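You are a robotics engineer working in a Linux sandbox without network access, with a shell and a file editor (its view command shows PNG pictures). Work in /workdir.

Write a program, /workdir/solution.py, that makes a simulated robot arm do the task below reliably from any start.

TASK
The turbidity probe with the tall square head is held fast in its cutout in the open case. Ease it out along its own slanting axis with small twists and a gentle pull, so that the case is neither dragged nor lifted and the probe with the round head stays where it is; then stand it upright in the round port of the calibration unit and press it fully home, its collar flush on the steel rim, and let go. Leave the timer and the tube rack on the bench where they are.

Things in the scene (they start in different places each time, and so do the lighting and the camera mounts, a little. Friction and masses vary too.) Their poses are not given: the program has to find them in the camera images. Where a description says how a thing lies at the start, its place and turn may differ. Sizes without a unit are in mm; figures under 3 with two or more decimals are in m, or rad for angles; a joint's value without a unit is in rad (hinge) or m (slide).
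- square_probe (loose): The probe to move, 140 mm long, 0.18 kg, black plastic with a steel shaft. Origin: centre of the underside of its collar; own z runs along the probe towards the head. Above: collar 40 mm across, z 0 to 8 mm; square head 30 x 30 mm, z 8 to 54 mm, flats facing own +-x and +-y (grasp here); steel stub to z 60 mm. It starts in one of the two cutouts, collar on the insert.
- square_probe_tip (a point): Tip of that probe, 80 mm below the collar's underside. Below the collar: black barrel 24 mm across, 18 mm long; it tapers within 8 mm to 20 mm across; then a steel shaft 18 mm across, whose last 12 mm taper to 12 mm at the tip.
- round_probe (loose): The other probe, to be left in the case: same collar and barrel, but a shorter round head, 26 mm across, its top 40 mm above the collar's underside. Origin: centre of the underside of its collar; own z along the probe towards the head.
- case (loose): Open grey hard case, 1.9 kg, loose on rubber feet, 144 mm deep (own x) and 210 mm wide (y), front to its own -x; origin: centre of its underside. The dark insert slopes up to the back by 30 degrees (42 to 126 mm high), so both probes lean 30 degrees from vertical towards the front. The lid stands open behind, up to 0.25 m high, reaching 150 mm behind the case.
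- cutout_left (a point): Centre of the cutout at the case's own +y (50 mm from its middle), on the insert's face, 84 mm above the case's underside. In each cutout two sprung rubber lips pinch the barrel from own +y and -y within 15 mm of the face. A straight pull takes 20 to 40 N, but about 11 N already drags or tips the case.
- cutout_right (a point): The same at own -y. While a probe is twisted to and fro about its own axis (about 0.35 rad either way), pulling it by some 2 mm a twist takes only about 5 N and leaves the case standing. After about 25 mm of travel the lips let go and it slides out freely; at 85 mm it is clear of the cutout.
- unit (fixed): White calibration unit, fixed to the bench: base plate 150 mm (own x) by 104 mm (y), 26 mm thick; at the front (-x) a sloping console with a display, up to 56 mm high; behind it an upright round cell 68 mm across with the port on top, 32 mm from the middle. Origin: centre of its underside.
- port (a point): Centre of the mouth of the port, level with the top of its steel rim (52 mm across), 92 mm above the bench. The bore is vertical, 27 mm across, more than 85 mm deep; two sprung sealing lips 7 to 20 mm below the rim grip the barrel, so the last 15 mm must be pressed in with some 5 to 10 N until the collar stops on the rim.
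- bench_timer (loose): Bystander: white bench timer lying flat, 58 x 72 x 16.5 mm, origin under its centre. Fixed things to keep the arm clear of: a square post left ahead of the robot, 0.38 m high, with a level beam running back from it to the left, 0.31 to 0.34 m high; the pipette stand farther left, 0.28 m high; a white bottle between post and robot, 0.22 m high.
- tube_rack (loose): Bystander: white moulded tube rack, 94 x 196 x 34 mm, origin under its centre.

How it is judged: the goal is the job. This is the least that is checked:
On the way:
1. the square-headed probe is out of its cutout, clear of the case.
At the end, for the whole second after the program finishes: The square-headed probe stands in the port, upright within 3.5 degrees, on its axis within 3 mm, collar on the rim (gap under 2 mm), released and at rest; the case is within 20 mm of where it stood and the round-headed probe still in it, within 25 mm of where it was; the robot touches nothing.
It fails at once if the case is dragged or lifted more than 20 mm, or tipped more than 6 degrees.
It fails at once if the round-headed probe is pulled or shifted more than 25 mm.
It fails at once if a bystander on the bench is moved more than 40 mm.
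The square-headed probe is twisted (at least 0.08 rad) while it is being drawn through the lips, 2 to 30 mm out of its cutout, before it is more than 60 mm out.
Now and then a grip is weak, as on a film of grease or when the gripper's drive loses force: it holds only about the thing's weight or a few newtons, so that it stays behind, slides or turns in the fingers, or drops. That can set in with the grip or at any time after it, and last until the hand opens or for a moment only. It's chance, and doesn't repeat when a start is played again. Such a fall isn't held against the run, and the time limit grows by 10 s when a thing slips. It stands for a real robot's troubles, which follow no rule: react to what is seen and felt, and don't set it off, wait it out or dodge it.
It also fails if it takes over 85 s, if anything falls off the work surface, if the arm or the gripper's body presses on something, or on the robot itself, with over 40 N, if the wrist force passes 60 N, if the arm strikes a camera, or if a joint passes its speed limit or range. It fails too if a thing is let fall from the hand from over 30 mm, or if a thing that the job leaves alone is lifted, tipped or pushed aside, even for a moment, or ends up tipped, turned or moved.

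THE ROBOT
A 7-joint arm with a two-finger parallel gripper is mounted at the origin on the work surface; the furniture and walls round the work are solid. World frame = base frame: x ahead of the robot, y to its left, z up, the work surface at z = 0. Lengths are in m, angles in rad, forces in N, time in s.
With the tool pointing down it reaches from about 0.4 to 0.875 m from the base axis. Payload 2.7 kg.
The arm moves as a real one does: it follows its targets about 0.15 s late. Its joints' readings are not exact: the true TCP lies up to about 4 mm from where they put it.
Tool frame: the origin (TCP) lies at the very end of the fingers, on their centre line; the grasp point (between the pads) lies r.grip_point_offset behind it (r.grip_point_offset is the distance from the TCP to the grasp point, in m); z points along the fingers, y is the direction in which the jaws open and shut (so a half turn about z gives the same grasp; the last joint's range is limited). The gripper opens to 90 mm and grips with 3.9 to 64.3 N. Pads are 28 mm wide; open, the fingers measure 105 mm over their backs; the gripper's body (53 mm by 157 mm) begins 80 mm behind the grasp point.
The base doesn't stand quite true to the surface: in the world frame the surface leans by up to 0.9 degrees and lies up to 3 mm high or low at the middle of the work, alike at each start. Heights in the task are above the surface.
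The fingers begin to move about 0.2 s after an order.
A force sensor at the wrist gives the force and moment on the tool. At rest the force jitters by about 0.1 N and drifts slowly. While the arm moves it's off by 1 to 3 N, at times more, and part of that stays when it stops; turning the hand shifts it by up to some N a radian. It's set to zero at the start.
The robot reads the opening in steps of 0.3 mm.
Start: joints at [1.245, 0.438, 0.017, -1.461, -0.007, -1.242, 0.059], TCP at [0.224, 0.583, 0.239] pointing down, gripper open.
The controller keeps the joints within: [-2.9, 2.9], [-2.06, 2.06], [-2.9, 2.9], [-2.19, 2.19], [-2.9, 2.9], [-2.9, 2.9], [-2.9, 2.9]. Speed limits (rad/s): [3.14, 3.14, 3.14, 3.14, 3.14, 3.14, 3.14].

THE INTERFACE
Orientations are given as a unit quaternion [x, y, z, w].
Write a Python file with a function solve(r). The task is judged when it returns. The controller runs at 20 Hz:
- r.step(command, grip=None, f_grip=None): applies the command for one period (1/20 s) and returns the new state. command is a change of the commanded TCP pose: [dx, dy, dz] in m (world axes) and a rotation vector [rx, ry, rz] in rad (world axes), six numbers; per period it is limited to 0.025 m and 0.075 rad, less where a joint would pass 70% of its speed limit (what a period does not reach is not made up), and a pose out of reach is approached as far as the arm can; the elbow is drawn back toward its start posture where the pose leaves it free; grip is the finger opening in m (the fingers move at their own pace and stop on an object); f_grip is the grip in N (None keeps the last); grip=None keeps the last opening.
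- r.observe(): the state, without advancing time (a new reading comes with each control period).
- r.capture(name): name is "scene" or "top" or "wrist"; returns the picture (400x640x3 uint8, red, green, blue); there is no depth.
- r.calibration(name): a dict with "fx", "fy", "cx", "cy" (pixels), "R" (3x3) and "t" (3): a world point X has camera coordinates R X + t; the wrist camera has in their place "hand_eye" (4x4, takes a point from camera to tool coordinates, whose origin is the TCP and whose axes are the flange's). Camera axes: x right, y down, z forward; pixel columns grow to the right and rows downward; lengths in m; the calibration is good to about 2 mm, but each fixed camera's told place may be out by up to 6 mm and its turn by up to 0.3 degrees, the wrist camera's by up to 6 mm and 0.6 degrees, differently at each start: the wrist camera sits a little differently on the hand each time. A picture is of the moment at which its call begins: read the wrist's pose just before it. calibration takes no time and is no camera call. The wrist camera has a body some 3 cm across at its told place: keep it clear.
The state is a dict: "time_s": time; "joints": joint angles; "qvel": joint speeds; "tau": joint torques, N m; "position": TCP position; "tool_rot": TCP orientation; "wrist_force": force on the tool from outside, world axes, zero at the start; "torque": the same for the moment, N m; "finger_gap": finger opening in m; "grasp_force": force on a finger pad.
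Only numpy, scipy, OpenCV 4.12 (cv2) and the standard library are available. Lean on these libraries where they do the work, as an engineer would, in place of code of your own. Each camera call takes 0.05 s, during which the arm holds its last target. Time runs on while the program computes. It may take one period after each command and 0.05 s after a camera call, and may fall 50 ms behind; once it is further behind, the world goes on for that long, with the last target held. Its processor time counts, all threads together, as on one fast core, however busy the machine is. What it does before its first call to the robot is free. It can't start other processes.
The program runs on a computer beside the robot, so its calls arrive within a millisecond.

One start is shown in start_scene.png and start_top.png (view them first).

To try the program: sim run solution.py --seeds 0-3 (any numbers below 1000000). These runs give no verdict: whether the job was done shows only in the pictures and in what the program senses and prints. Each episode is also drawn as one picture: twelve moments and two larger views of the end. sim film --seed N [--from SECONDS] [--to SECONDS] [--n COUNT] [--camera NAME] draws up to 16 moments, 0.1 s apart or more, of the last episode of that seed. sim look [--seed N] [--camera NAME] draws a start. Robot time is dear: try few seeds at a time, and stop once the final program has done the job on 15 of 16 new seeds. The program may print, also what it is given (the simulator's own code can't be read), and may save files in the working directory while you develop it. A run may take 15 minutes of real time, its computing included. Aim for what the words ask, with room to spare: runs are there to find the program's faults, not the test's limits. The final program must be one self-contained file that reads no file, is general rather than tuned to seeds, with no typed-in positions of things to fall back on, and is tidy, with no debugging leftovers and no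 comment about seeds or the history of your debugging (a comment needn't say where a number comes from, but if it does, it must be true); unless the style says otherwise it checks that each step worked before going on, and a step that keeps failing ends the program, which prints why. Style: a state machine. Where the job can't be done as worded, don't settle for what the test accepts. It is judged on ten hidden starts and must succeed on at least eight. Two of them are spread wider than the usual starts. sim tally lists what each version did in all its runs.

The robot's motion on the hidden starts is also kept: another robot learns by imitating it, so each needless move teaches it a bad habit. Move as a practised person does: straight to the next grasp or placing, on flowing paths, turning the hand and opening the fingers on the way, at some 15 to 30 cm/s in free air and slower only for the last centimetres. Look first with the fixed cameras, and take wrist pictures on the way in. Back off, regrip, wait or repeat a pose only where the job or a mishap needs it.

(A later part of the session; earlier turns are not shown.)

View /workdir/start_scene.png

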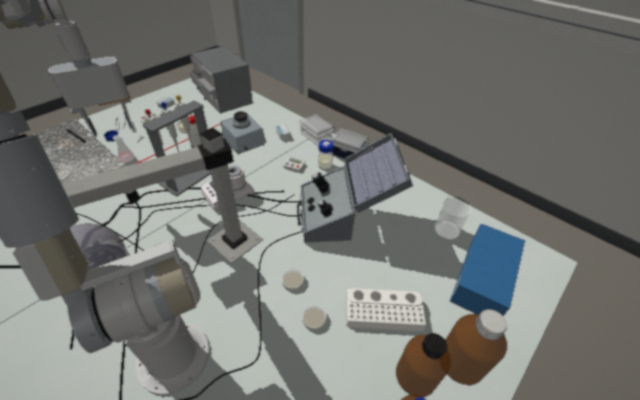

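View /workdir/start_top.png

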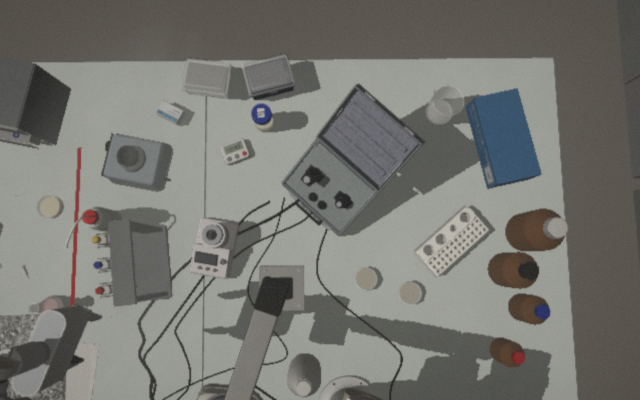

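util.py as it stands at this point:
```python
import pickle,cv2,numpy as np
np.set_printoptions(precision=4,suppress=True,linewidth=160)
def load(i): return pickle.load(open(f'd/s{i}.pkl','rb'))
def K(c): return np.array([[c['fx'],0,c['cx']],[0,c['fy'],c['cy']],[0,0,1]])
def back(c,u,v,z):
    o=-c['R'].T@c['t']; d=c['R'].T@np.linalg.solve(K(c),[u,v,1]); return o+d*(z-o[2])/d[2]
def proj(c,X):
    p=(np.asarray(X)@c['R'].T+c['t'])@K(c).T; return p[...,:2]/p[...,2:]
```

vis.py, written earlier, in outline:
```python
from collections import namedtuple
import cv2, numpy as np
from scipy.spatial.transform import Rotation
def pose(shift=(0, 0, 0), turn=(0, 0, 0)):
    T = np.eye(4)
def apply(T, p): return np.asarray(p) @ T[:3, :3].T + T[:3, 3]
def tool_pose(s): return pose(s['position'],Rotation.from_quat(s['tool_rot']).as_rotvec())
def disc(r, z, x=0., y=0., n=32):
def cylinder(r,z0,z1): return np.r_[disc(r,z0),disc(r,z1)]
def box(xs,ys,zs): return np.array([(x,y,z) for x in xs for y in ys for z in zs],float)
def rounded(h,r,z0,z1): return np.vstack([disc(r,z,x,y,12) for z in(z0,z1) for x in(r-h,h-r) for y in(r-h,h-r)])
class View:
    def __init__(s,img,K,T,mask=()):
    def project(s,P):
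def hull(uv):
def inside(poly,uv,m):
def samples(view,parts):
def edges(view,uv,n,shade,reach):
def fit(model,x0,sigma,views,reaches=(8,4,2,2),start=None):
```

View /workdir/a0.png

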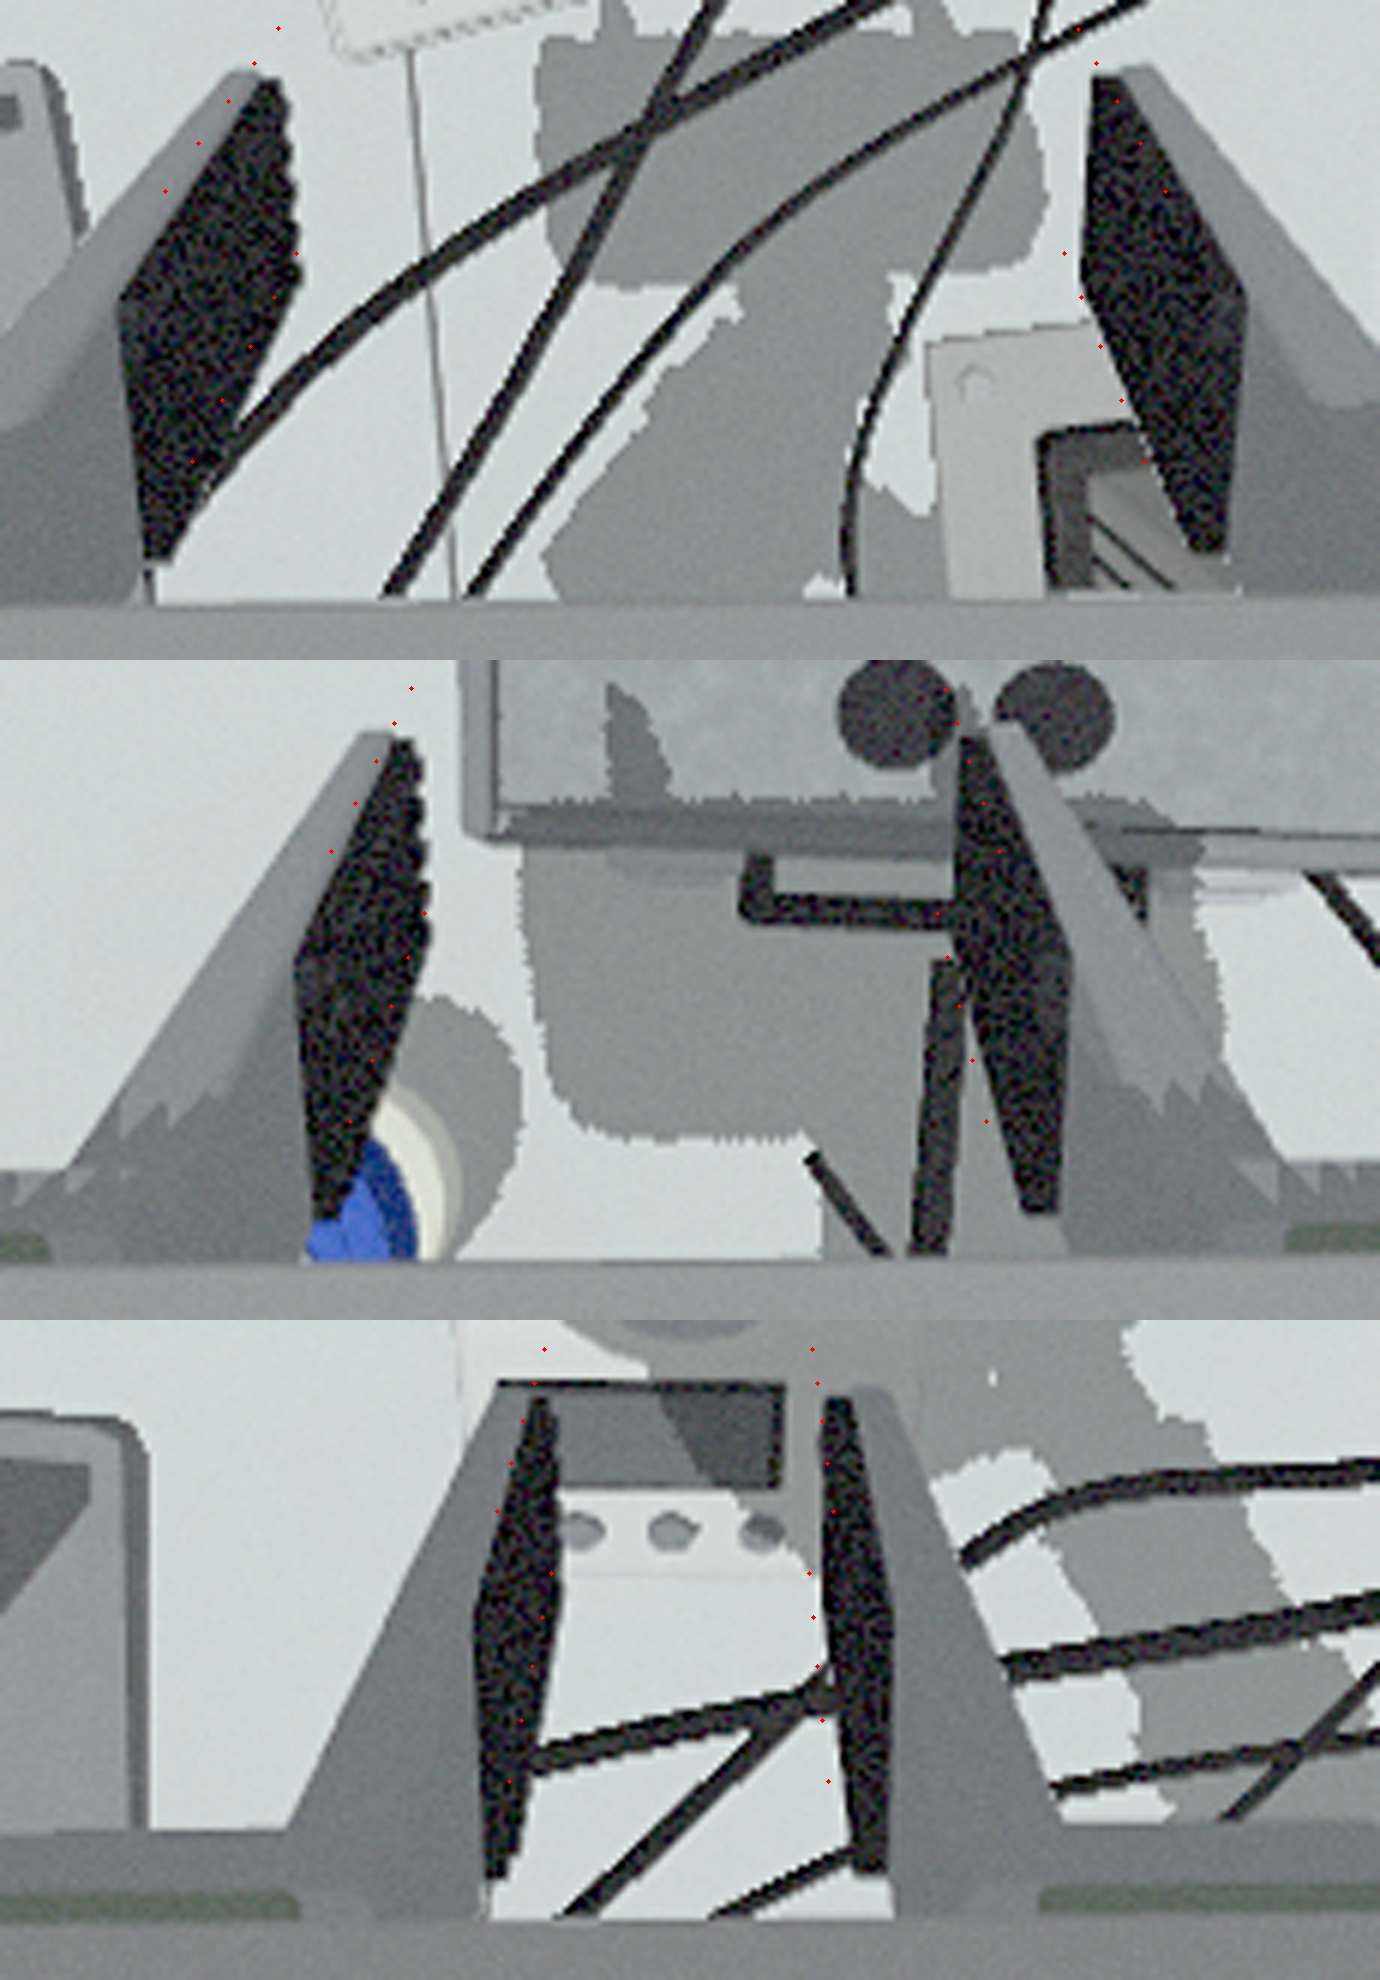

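```bash
cd /workdir; cat > t2.py <<'E'
from util import *
from vis import *
d=load(0); HE=d['cwrist']['hand_eye']; KW=K(d['cwrist'])
V=[];G=[];Sd=[]
for i in range(16):
    d=load(i); V.append(View(d['wrist'],KW,np.eye(4)));G.append(d['s']['finger_gap']);Sd.append(i)
for seed in (0,6):
    L,I,S=pickle.load(open(f'd/e{seed}.pkl','rb'))
    for k in (8,22,25,26): V.append(View(I[k][1],KW,np.eye(4)));G.append(I[k][0]['finger_gap']);Sd.append(seed)
def pads(sh,g):
    w0,w1,z0,z1,th,yi,xc=sh[:7]
    return {s:np.array([(xc+sx*w,s*(g/2+yi+t),z) for w,z in((w0,z0),(w1,z1)) for sx in(-1,1) for t in(0,th)]) for s in(-1,1)}
def model(x,vi):
    e=x[9+6*Sd[vi]:][:6]; T=inv(HE@pose(e[:3],e[3:]))
    P={s:Part(apply(T,p),-1,()) for s,p in pads(x,G[vi]).items()}
    return P
model.perview=1
x0=np.r_[.011,.014,0,-.05,.003,0,0,0,0,np.zeros(96)]
sg=np.r_[.003,.003,.003,.01,.002,.001,1e-6,1,1,np.tile([.002]*3+[.004]*3,16)]
x,q,sd,dbg=fit(model,x0,sg,V,(8,6,4,3,2,2))
print(x[:9]*1000,q,sd[:9]*1000); e=x[9:].reshape(-1,6)*1000; print(e,e.mean(0),e.std(0))
cv2.imwrite('a.png',np.vstack([np.hstack([draw(V[i],dbg,i,4,(220,110)) for i in r]) for r in((0,1),(2,4),(17,19),(21,23))]))
E
python3 t2.py
```

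View /workdir/a.png

```text
[ 12.6755  12.8286  -2.1666 -50.1995   3.1845  -0.3615  -0.       0.       0.    ] 0.9458755426917511 [   0.0781    0.0715    0.5755    0.5293    0.0447    0.0631    0.001  1000.     1000.    ]
[[-3.1079 -2.9135  0.4434  1.1652  8.717   0.8375]
 [ 3.484  -2.0092 -0.3667  0.9854  3.5624 -1.3488]
 [-0.9192 -3.0508 -2.4965  1.573   0.1412 -3.3435]
 [-0.5556  0.      1.9123 -0.0176  3.0395 -1.5298]
 [-0.312   2.2697 -4.6527 -2.264   2.0585  0.5813]
 [-1.5886  4.6334 -1.8032 -3.4829  1.2777 -1.8974]
 [-2.4834 -0.6198  3.5992  1.3816  4.6689 -0.3325]
 [ 1.4485 -0.2818  0.6383  0.5204  1.24    0.1629]
 [ 1.7111 -1.1531  0.1549  0.667   1.6088 -3.931 ]
 [-2.4069  0.0778  0.8087 -0.5117  0.037  -2.3188]
 [ 3.0852 -2.0269 -4.2705  0.61    4.5982 -1.3826]
 [-1.5407 -3.0679 -3.761   1.825  -1.6992 -1.7038]
 [ 0.0036  1.1556  3.4113 -0.5479  3.7719 -1.8004]
 [-2.9102 -0.3061  1.865  -0.1978 -0.8817 -2.0567]
 [-1.5318 -1.9813 -0.3254  0.7844  1.5757 -1.4095]
 [ 4.7218  0.1091  3.1889  0.6054  4.6989 -2.6548]] [-0.1814 -0.5728 -0.1034  0.1935  2.4009 -1.508 ] [2.3323 1.9983 2.5831 1.3549 2.5137 1.2718]
```

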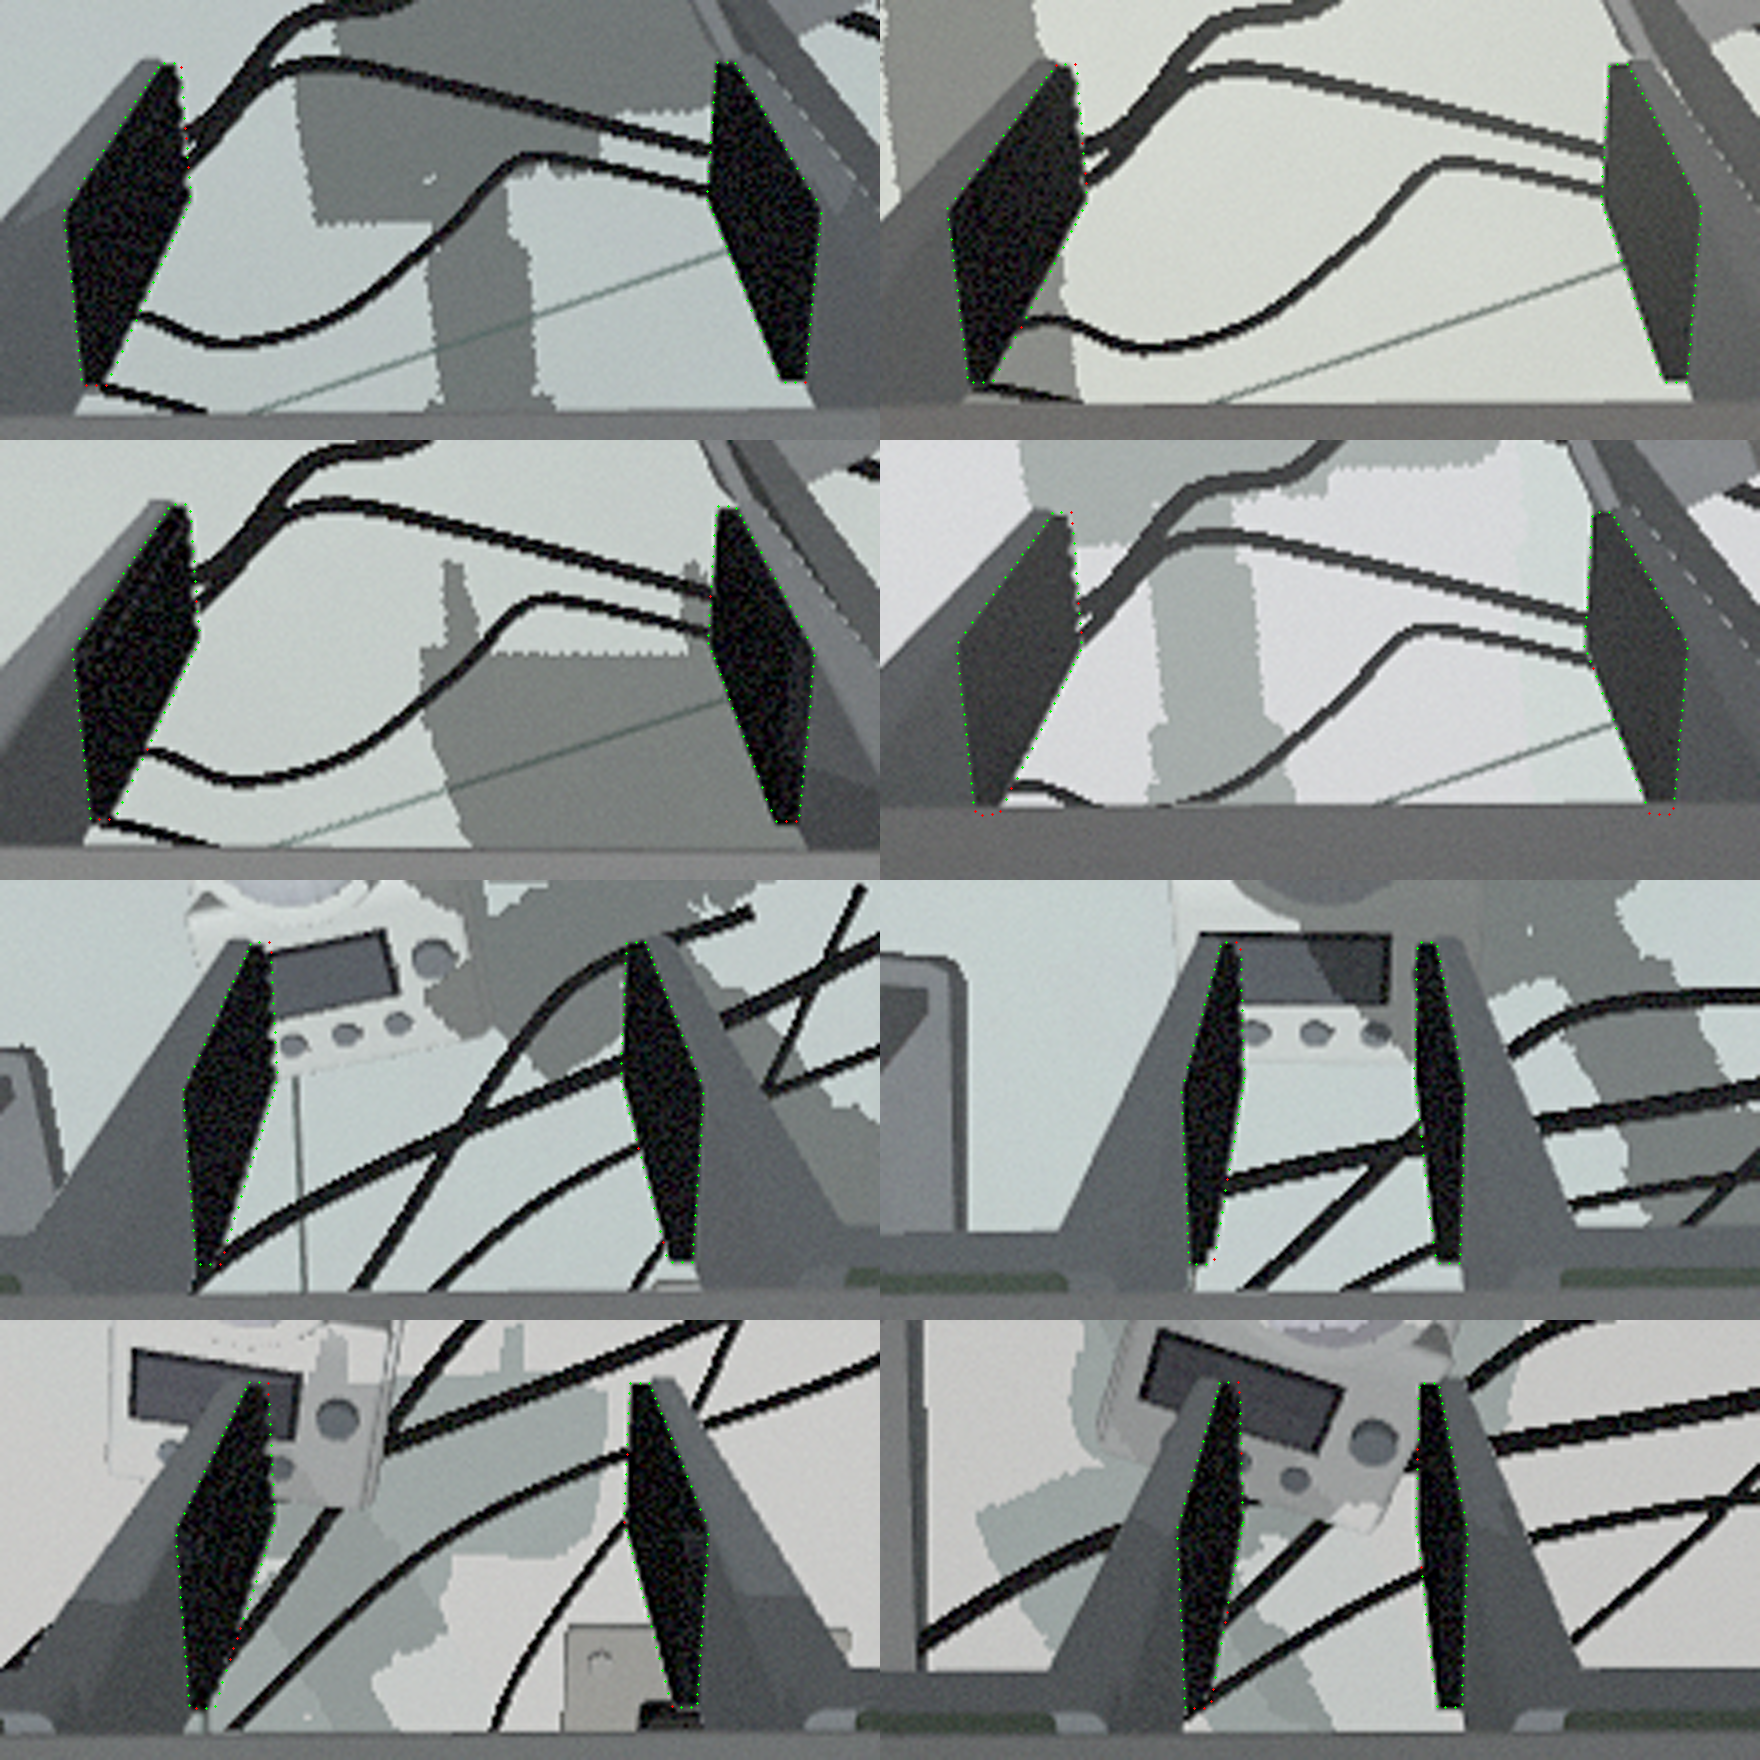

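```bash
cd /workdir; python3 - <<'E'
s=open('t2.py').read()
s=s.replace("    return P\n","    P['b']=Part(apply(T,np.array([(x[7],-.05,x[8]),(x[7],.05,x[8]),(x[7],0,x[8]-.001)])),0,())\n    return P\n")
s=s.replace("0,0,0,0,np","0,0,.0265,-.0915,np").replace("x0=np.r_[.011,.014,0,-.05,.003","x0=np.r_[.0127,.0127,-.002,-.05,.003").replace("1e-6,1,1,","1e-6,.002,.002,").replace("[.002]*3+[.004]*3","[.0025]*3+[.004]*3").replace("x[8]-.001","x[8]-.00001").replace("(8,6,4,3,2,2)","(12,8,6,4,3,2,2)")
open('t2.py','w').write(s)
E
python3 t2.py
```

```text
[ 12.6598  12.6908  -4.0992 -51.8929   3.24    -0.3971  -0.      26.9246 -91.9604] 0.6450296735905044 [0.0786 0.0775 0.6712 0.6338 0.048  0.0636 0.001  1.1238 1.659 ]
[[-3.013  -1.3677 -1.5418  6.2501  8.2967  1.1548]
 [ 3.6258 -1.9044 -1.85   -1.0796  2.7449 -1.3042]
 [-0.879  -2.7544 -4.0497  0.136   0.1038 -2.5868]
 [-0.5721  0.4043  0.3456 -0.2589  3.088  -1.7528]
 [-0.0603 -1.2233  7.3577 -1.8823  2.2827  4.7494]
 [-1.0187  0.8811 10.2059 -2.9525 -0.7404 -2.5349]
 [-2.4396  0.6147  1.7663  4.6836  4.5244  0.2244]
 [ 1.505  -0.0249 -0.933  -0.6596  0.9794  0.2495]
 [ 1.8448 -0.777  -1.4002 -0.327   0.8795 -3.588 ]
 [-2.4626  0.3561 -0.7573 -1.6231  0.343  -2.3872]
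 [ 3.2446 -1.5069 -5.9155  0.5442  3.5004 -2.0873]
 [-1.6142 -3.0539 -5.2922 -0.4638 -1.2135 -1.8785]
 [ 0.0387  1.4292  1.9222 -1.9796  3.4871 -1.9791]
 [-3.0267  0.049   0.2838 -1.0769 -0.2576 -2.6306]
 [-1.6158 -1.3121 -2.0914  1.3013  2.2986 -1.0645]
 [ 4.8585  0.6248  1.5596  0.5339  3.8507 -2.9798]] [-0.099  -0.5978 -0.0244  0.0716  2.1355 -1.2747] [2.377  1.291  4.0367 2.3073 2.3331 1.9875]
```

```bash
cd /workdir; cat >> vis.py <<'E'
def pad_parts(gap):
    return {s:Part(box((-.01275,.01275),(s*(gap/2-.0004),s*(gap/2+.0028)),(-.002,-.050)),-1,()) for s in(-1,1)}
def placed(T,parts): return {k:p._replace(points=apply(T,p.points)) for k,p in parts.items()}
def calib(img,KW,HE,gap):
    x,q,sd,_=fit(lambda e:placed(inv(HE@pose(e[:3],e[3:])),pad_parts(gap)),np.zeros(6),[.0025]*3+[.004]*3,[View(img,KW,np.eye(4))],(10,6,3,2))
    return HE@pose(x[:3],x[3:]),x,q
def wview(s,img,KW,HE):
    v=View(img,KW,inv(HE)); g=s['finger_gap']/2
    m=[np.r_[box((-.014,.014),(k*g,k*(g+.008)),(0,)),box((-.014,.014),(k*g,k*(g+.022)),(-.08,))] for k in(-1,1)]+[box((-.027,.027),(-.08,.08),(-.09,-.14))]
    v.mask=[(lambda uv:uv[hull(uv)])(v.project(p)) for p in m]
    v.T=inv(tool_pose(s)@HE); return v
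E
cat > t3.py <<'E'
from util import *
from vis import *
import time
d=load(0); HE0=d['cwrist']['hand_eye']; KW=K(d['cwrist'])
C=pickle.load(open('d/coarse.pkl','rb'))
def face(x): return pose(x[:3],(0,0,x[3]))@pose(turn=(x[4],x[5],0))@pose(turn=(0,-np.pi/6,0))
ims=[]
for seed,side in ((0,1),(6,-1)):
    L,I,S=pickle.load(open(f'd/e{seed}.pkl','rb'))
    HE,e,q=calib(I[0][1],KW,HE0,I[0][0]['finger_gap']); print(e*1000,q)
    def model(x):
        F=face(x); rs,rr,zr,hx,hy,hr,lx,ly,wy,xb,xf,hh=x[7:]
        P=placed(F@pose((0,side*.05,0),(0,0,x[6])),{'stub':Part(cylinder(rs,.054,.06),1,()),'head':Part(rounded(hh,.004,.008,.054),-1,('stub','collar','lips')),'collar':Part(cylinder(.02,0,.008),-1,('head','lips2'))})
        P.update(placed(F@pose((0,-side*.05,0)),{'stub2':Part(cylinder(rr,zr-.006,zr),1,()),'head2':Part(cylinder(.013,.008,zr-.006),-1,('stub2','collar2')),'collar2':Part(cylinder(.02,0,.008),-1,('head2','lipsb'))}))
        P.update(placed(F,{'lips':Part(box((-lx,lx),(side*.05-ly,side*.05+ly),(0,)),-1,('collar','head')),'lipsb':Part(box((-lx,lx),(-side*.05-ly,-side*.05+ly),(0,)),-1,('collar2','head2')),
           'h1':Part(disc(hr,0,hx,hy),-1,('head','head2')),'h2':Part(disc(hr,0,hx,-hy),-1,('head','head2'))}))
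        P['lips2']=P['lips']._replace(shade=None)
        return P
    c=C[seed][0]
    x0=np.r_[c[0],c[1],.084,c[2],0,0,0,.009,.0075,.04,-.052,.016,.011,.013,.023,.1,.08,-.08,.015]
    sg=np.r_[.01,.01,.004,.05,.01,.01,.1,[.002]*12]
    V=[wview(*I[k],KW,HE) for k in(9,11,14,15,16,18)]
    x,q,sd,dbg=fit(model,x0,sg,V[:3],(10,6,3,2))
    x,q,sd,dbg=fit(model,x0,sg,V,(6,4,3,2,2),start=x)
    print(x[:7],x[7:]*1000,q,sd*1000)
    ims.append(np.hstack([draw(V[i],dbg,i,3,(230,180)) for i in(1,3,5)]))
    sg[7:]=1e-6
    for v in V:
        x1,q,sd,dbg=fit(model,np.r_[x0[:7],x[7:]],sg,[v],(4,2,2),start=x); print((x1-x)[:7]*1000,q,sd[:7]*1000)
    def port(x): return {'rim':Part(disc(x[3],x[2],x[0],x[1]),0,()),'bore':Part(disc(x[4],x[2],x[0],x[1]),-1,())}
    c=C[seed][1];V=[wview(*I[k],KW,HE) for k in(6,7,8,21,22,23,24,25)]
    x0=np.r_[c[:2],.092,.026,.0135]
    x,q,sd,dbg=fit(port,x0,[.01,.01,.005,.001,.001],V,(8,4,2,2));print('port',x,q)
    ims.append(np.hstack([draw(V[i],dbg,i,6,(115,90)) for i in(2,4,7)]))
    for v in V:
        x1,q,sd,dbg=fit(port,x,[.01,.01,.005,1e-6,1e-6],[v],(4,2,2)); print((x1-x)[:3]*1000,q,sd[:3]*1000)
cv2.imwrite('a.png',np.vstack(ims))
E
python3 t3.py
```

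View /workdir/a.png

```text
[-2.2031 -2.9262  0.5321  1.289   3.0763 -0.4935] 0.9383561643835616
[ 0.6058  0.0372  0.0801 -0.933   0.0012  0.007  -0.0354] [  8.5176   6.2728  40.4445 -50.8797  15.9359  12.9263  14.3264  24.2273 100.      80.     -80.      14.9168] 0.8884986830553117 [ 0.0942  0.1393  0.3375  1.3713  2.1239  3.1964 17.5317  0.0927  0.1295  0.3491  0.2446  0.1677  0.1096  0.1797  0.1027  2.      2.      2.      0.1164]
[ 0.4498  1.1913  0.3063 -1.8476 -2.4571 -5.5978 46.0235] 0.983739837398374 [ 0.4067  1.0102  1.8001  6.2803  6.5524  7.0525 87.6614]
[ 0.3571  0.548   0.3844 -2.0552 -3.7139 -4.4708 18.4177] 0.9807692307692307 [ 0.2371  0.4791  1.2419  4.59    5.6854  5.7333 53.9456]
[ 0.2233  0.1363  0.0547  0.2101 -3.6058 -2.8235 45.3203] 0.8963730569948186 [ 0.1621  0.257   0.8811  3.3646  4.7834  4.8788 58.8973]
[ 0.061   0.0986  0.3051 -0.5254 -1.2685 -1.9444 33.6532] 0.8944954128440367 [ 0.1392  0.1927  0.6814  2.729   4.0752  4.2256 42.1541]
[-0.0547 -0.0251  0.3139  1.1375 -1.6172  0.8368 18.0226] 0.8983050847457628 [ 0.1246  0.1471  0.5195  2.2434  3.4669  3.6368 38.3027]
[-0.2584 -0.3169  0.0946  0.0318 -2.3283 -1.4248 31.0086] 0.8935185185185185 [ 0.1308  0.1607  0.4321  1.9683  3.8365  4.1711 26.8106]
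port [0.5873 0.3707 0.0843 0.0267 0.0137] 0.9029982363315696
[-0.3839  0.9946  0.6762] 1.0 [1.2769 1.2356 3.5816]
[-0.2364  0.8256  0.094 ] 1.0 [0.8946 0.6262 3.3825]
[-0.3231  0.7794  0.564 ] 1.0 [0.6583 0.3191 3.1608]
[-0.0081  0.7674  0.6777] 0.84 [0.4186 1.5708 3.8706]
[ 0.2058 -0.0446  1.3275] 0.9625 [0.4909 0.4078 2.3473]
[-0.1344 -0.2411 -0.9767] 0.8831168831168831 [0.5775 0.2579 2.4232]
[-0.1971 -0.3769 -1.142 ] 0.8481012658227848 [0.5918 0.2605 2.4329]
[-0.2031 -0.6404 -0.7056] 0.8586956521739131 [0.4979 0.2084 1.6622]
[-2.1025 -0.9304  3.7061  0.4809  2.4027 -0.4109] 0.9391891891891891
[ 0.5977  0.0442  0.0811 -0.7785 -0.0043  0.0112 -0.0066] [  8.4278   6.4567  39.719  -50.6857  15.9746  12.917   14.4501  24.373  100.      80.     -80.      14.3931] 0.9033101045296167 [ 0.1237  0.1019  0.2803  1.3355  1.9974  3.1654 21.71    0.0913  0.1146  0.3118  0.2485  0.1485  0.1117  0.18    0.0927  2.      2.      2.      0.1411]
[  0.3312  -0.8798  -0.5856   4.8963   1.4544  -9.3599 -14.3736] 0.9790209790209791 [ 0.3425  0.7797  1.4978  6.4366  7.4524  6.5928 65.7915]
[-0.0874  0.1467  0.7128  3.4985  0.0309 -6.6097  1.5044] 0.9487179487179487 [ 0.3031  0.3109  1.1648  4.3195  6.0659  5.593  51.4955]
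[  0.1373   0.2706  -0.3969   0.4896   2.5827  -3.7989 -36.3116] 0.8865979381443299 [ 0.2982  0.1561  0.9032  3.2748  4.648   4.9258 63.7675]
[ 0.1503  0.1102 -0.4742  0.954   1.3245 -2.8386 88.3406] 0.9166666666666666 [ 0.2207  0.1394  0.6671  2.6781  3.9408  4.2869 41.5802]
[ 0.1157  0.0448 -0.3574  0.2059  1.7378 -1.7466  5.9206] 0.8786610878661087 [ 0.1834  0.135   0.5414  2.2497  3.3794  4.1145 43.8327]
[ 0.0966 -0.1389 -0.204   1.6455  1.2665 -2.5898 26.4085] 0.8682926829268293 [ 0.1785  0.1333  0.4206  1.9104  3.7206  4.4165 40.4342]
port [0.5389 0.3488 0.0869 0.0268 0.0141] 0.8596774193548387
[-0.3479  0.9545  2.0035] 0.7419354838709677 [0.895  1.363  3.9698]
[-0.2872  0.628   2.2089] 0.7846153846153846 [0.5381 0.6656 3.6154]
[-0.4124  0.339   1.582 ] 0.8142857142857143 [0.3538 0.2964 3.2756]
[-0.334   0.3588  0.31  ] 0.8181818181818182 [0.3082 1.0128 2.4784]
[-0.1371  0.2964 -0.9826] 1.0 [0.4172 0.4211 2.2586]
[ 0.092  -0.1029  0.0616] 0.9625 [0.5316 0.2336 2.2934]
[ 0.0349 -0.1508 -0.5233] 0.9506172839506173 [0.5385 0.2442 2.3182]
[-0.1061 -0.2591 -1.7147] 0.9578947368421052 [0.464  0.1962 1.6591]
```

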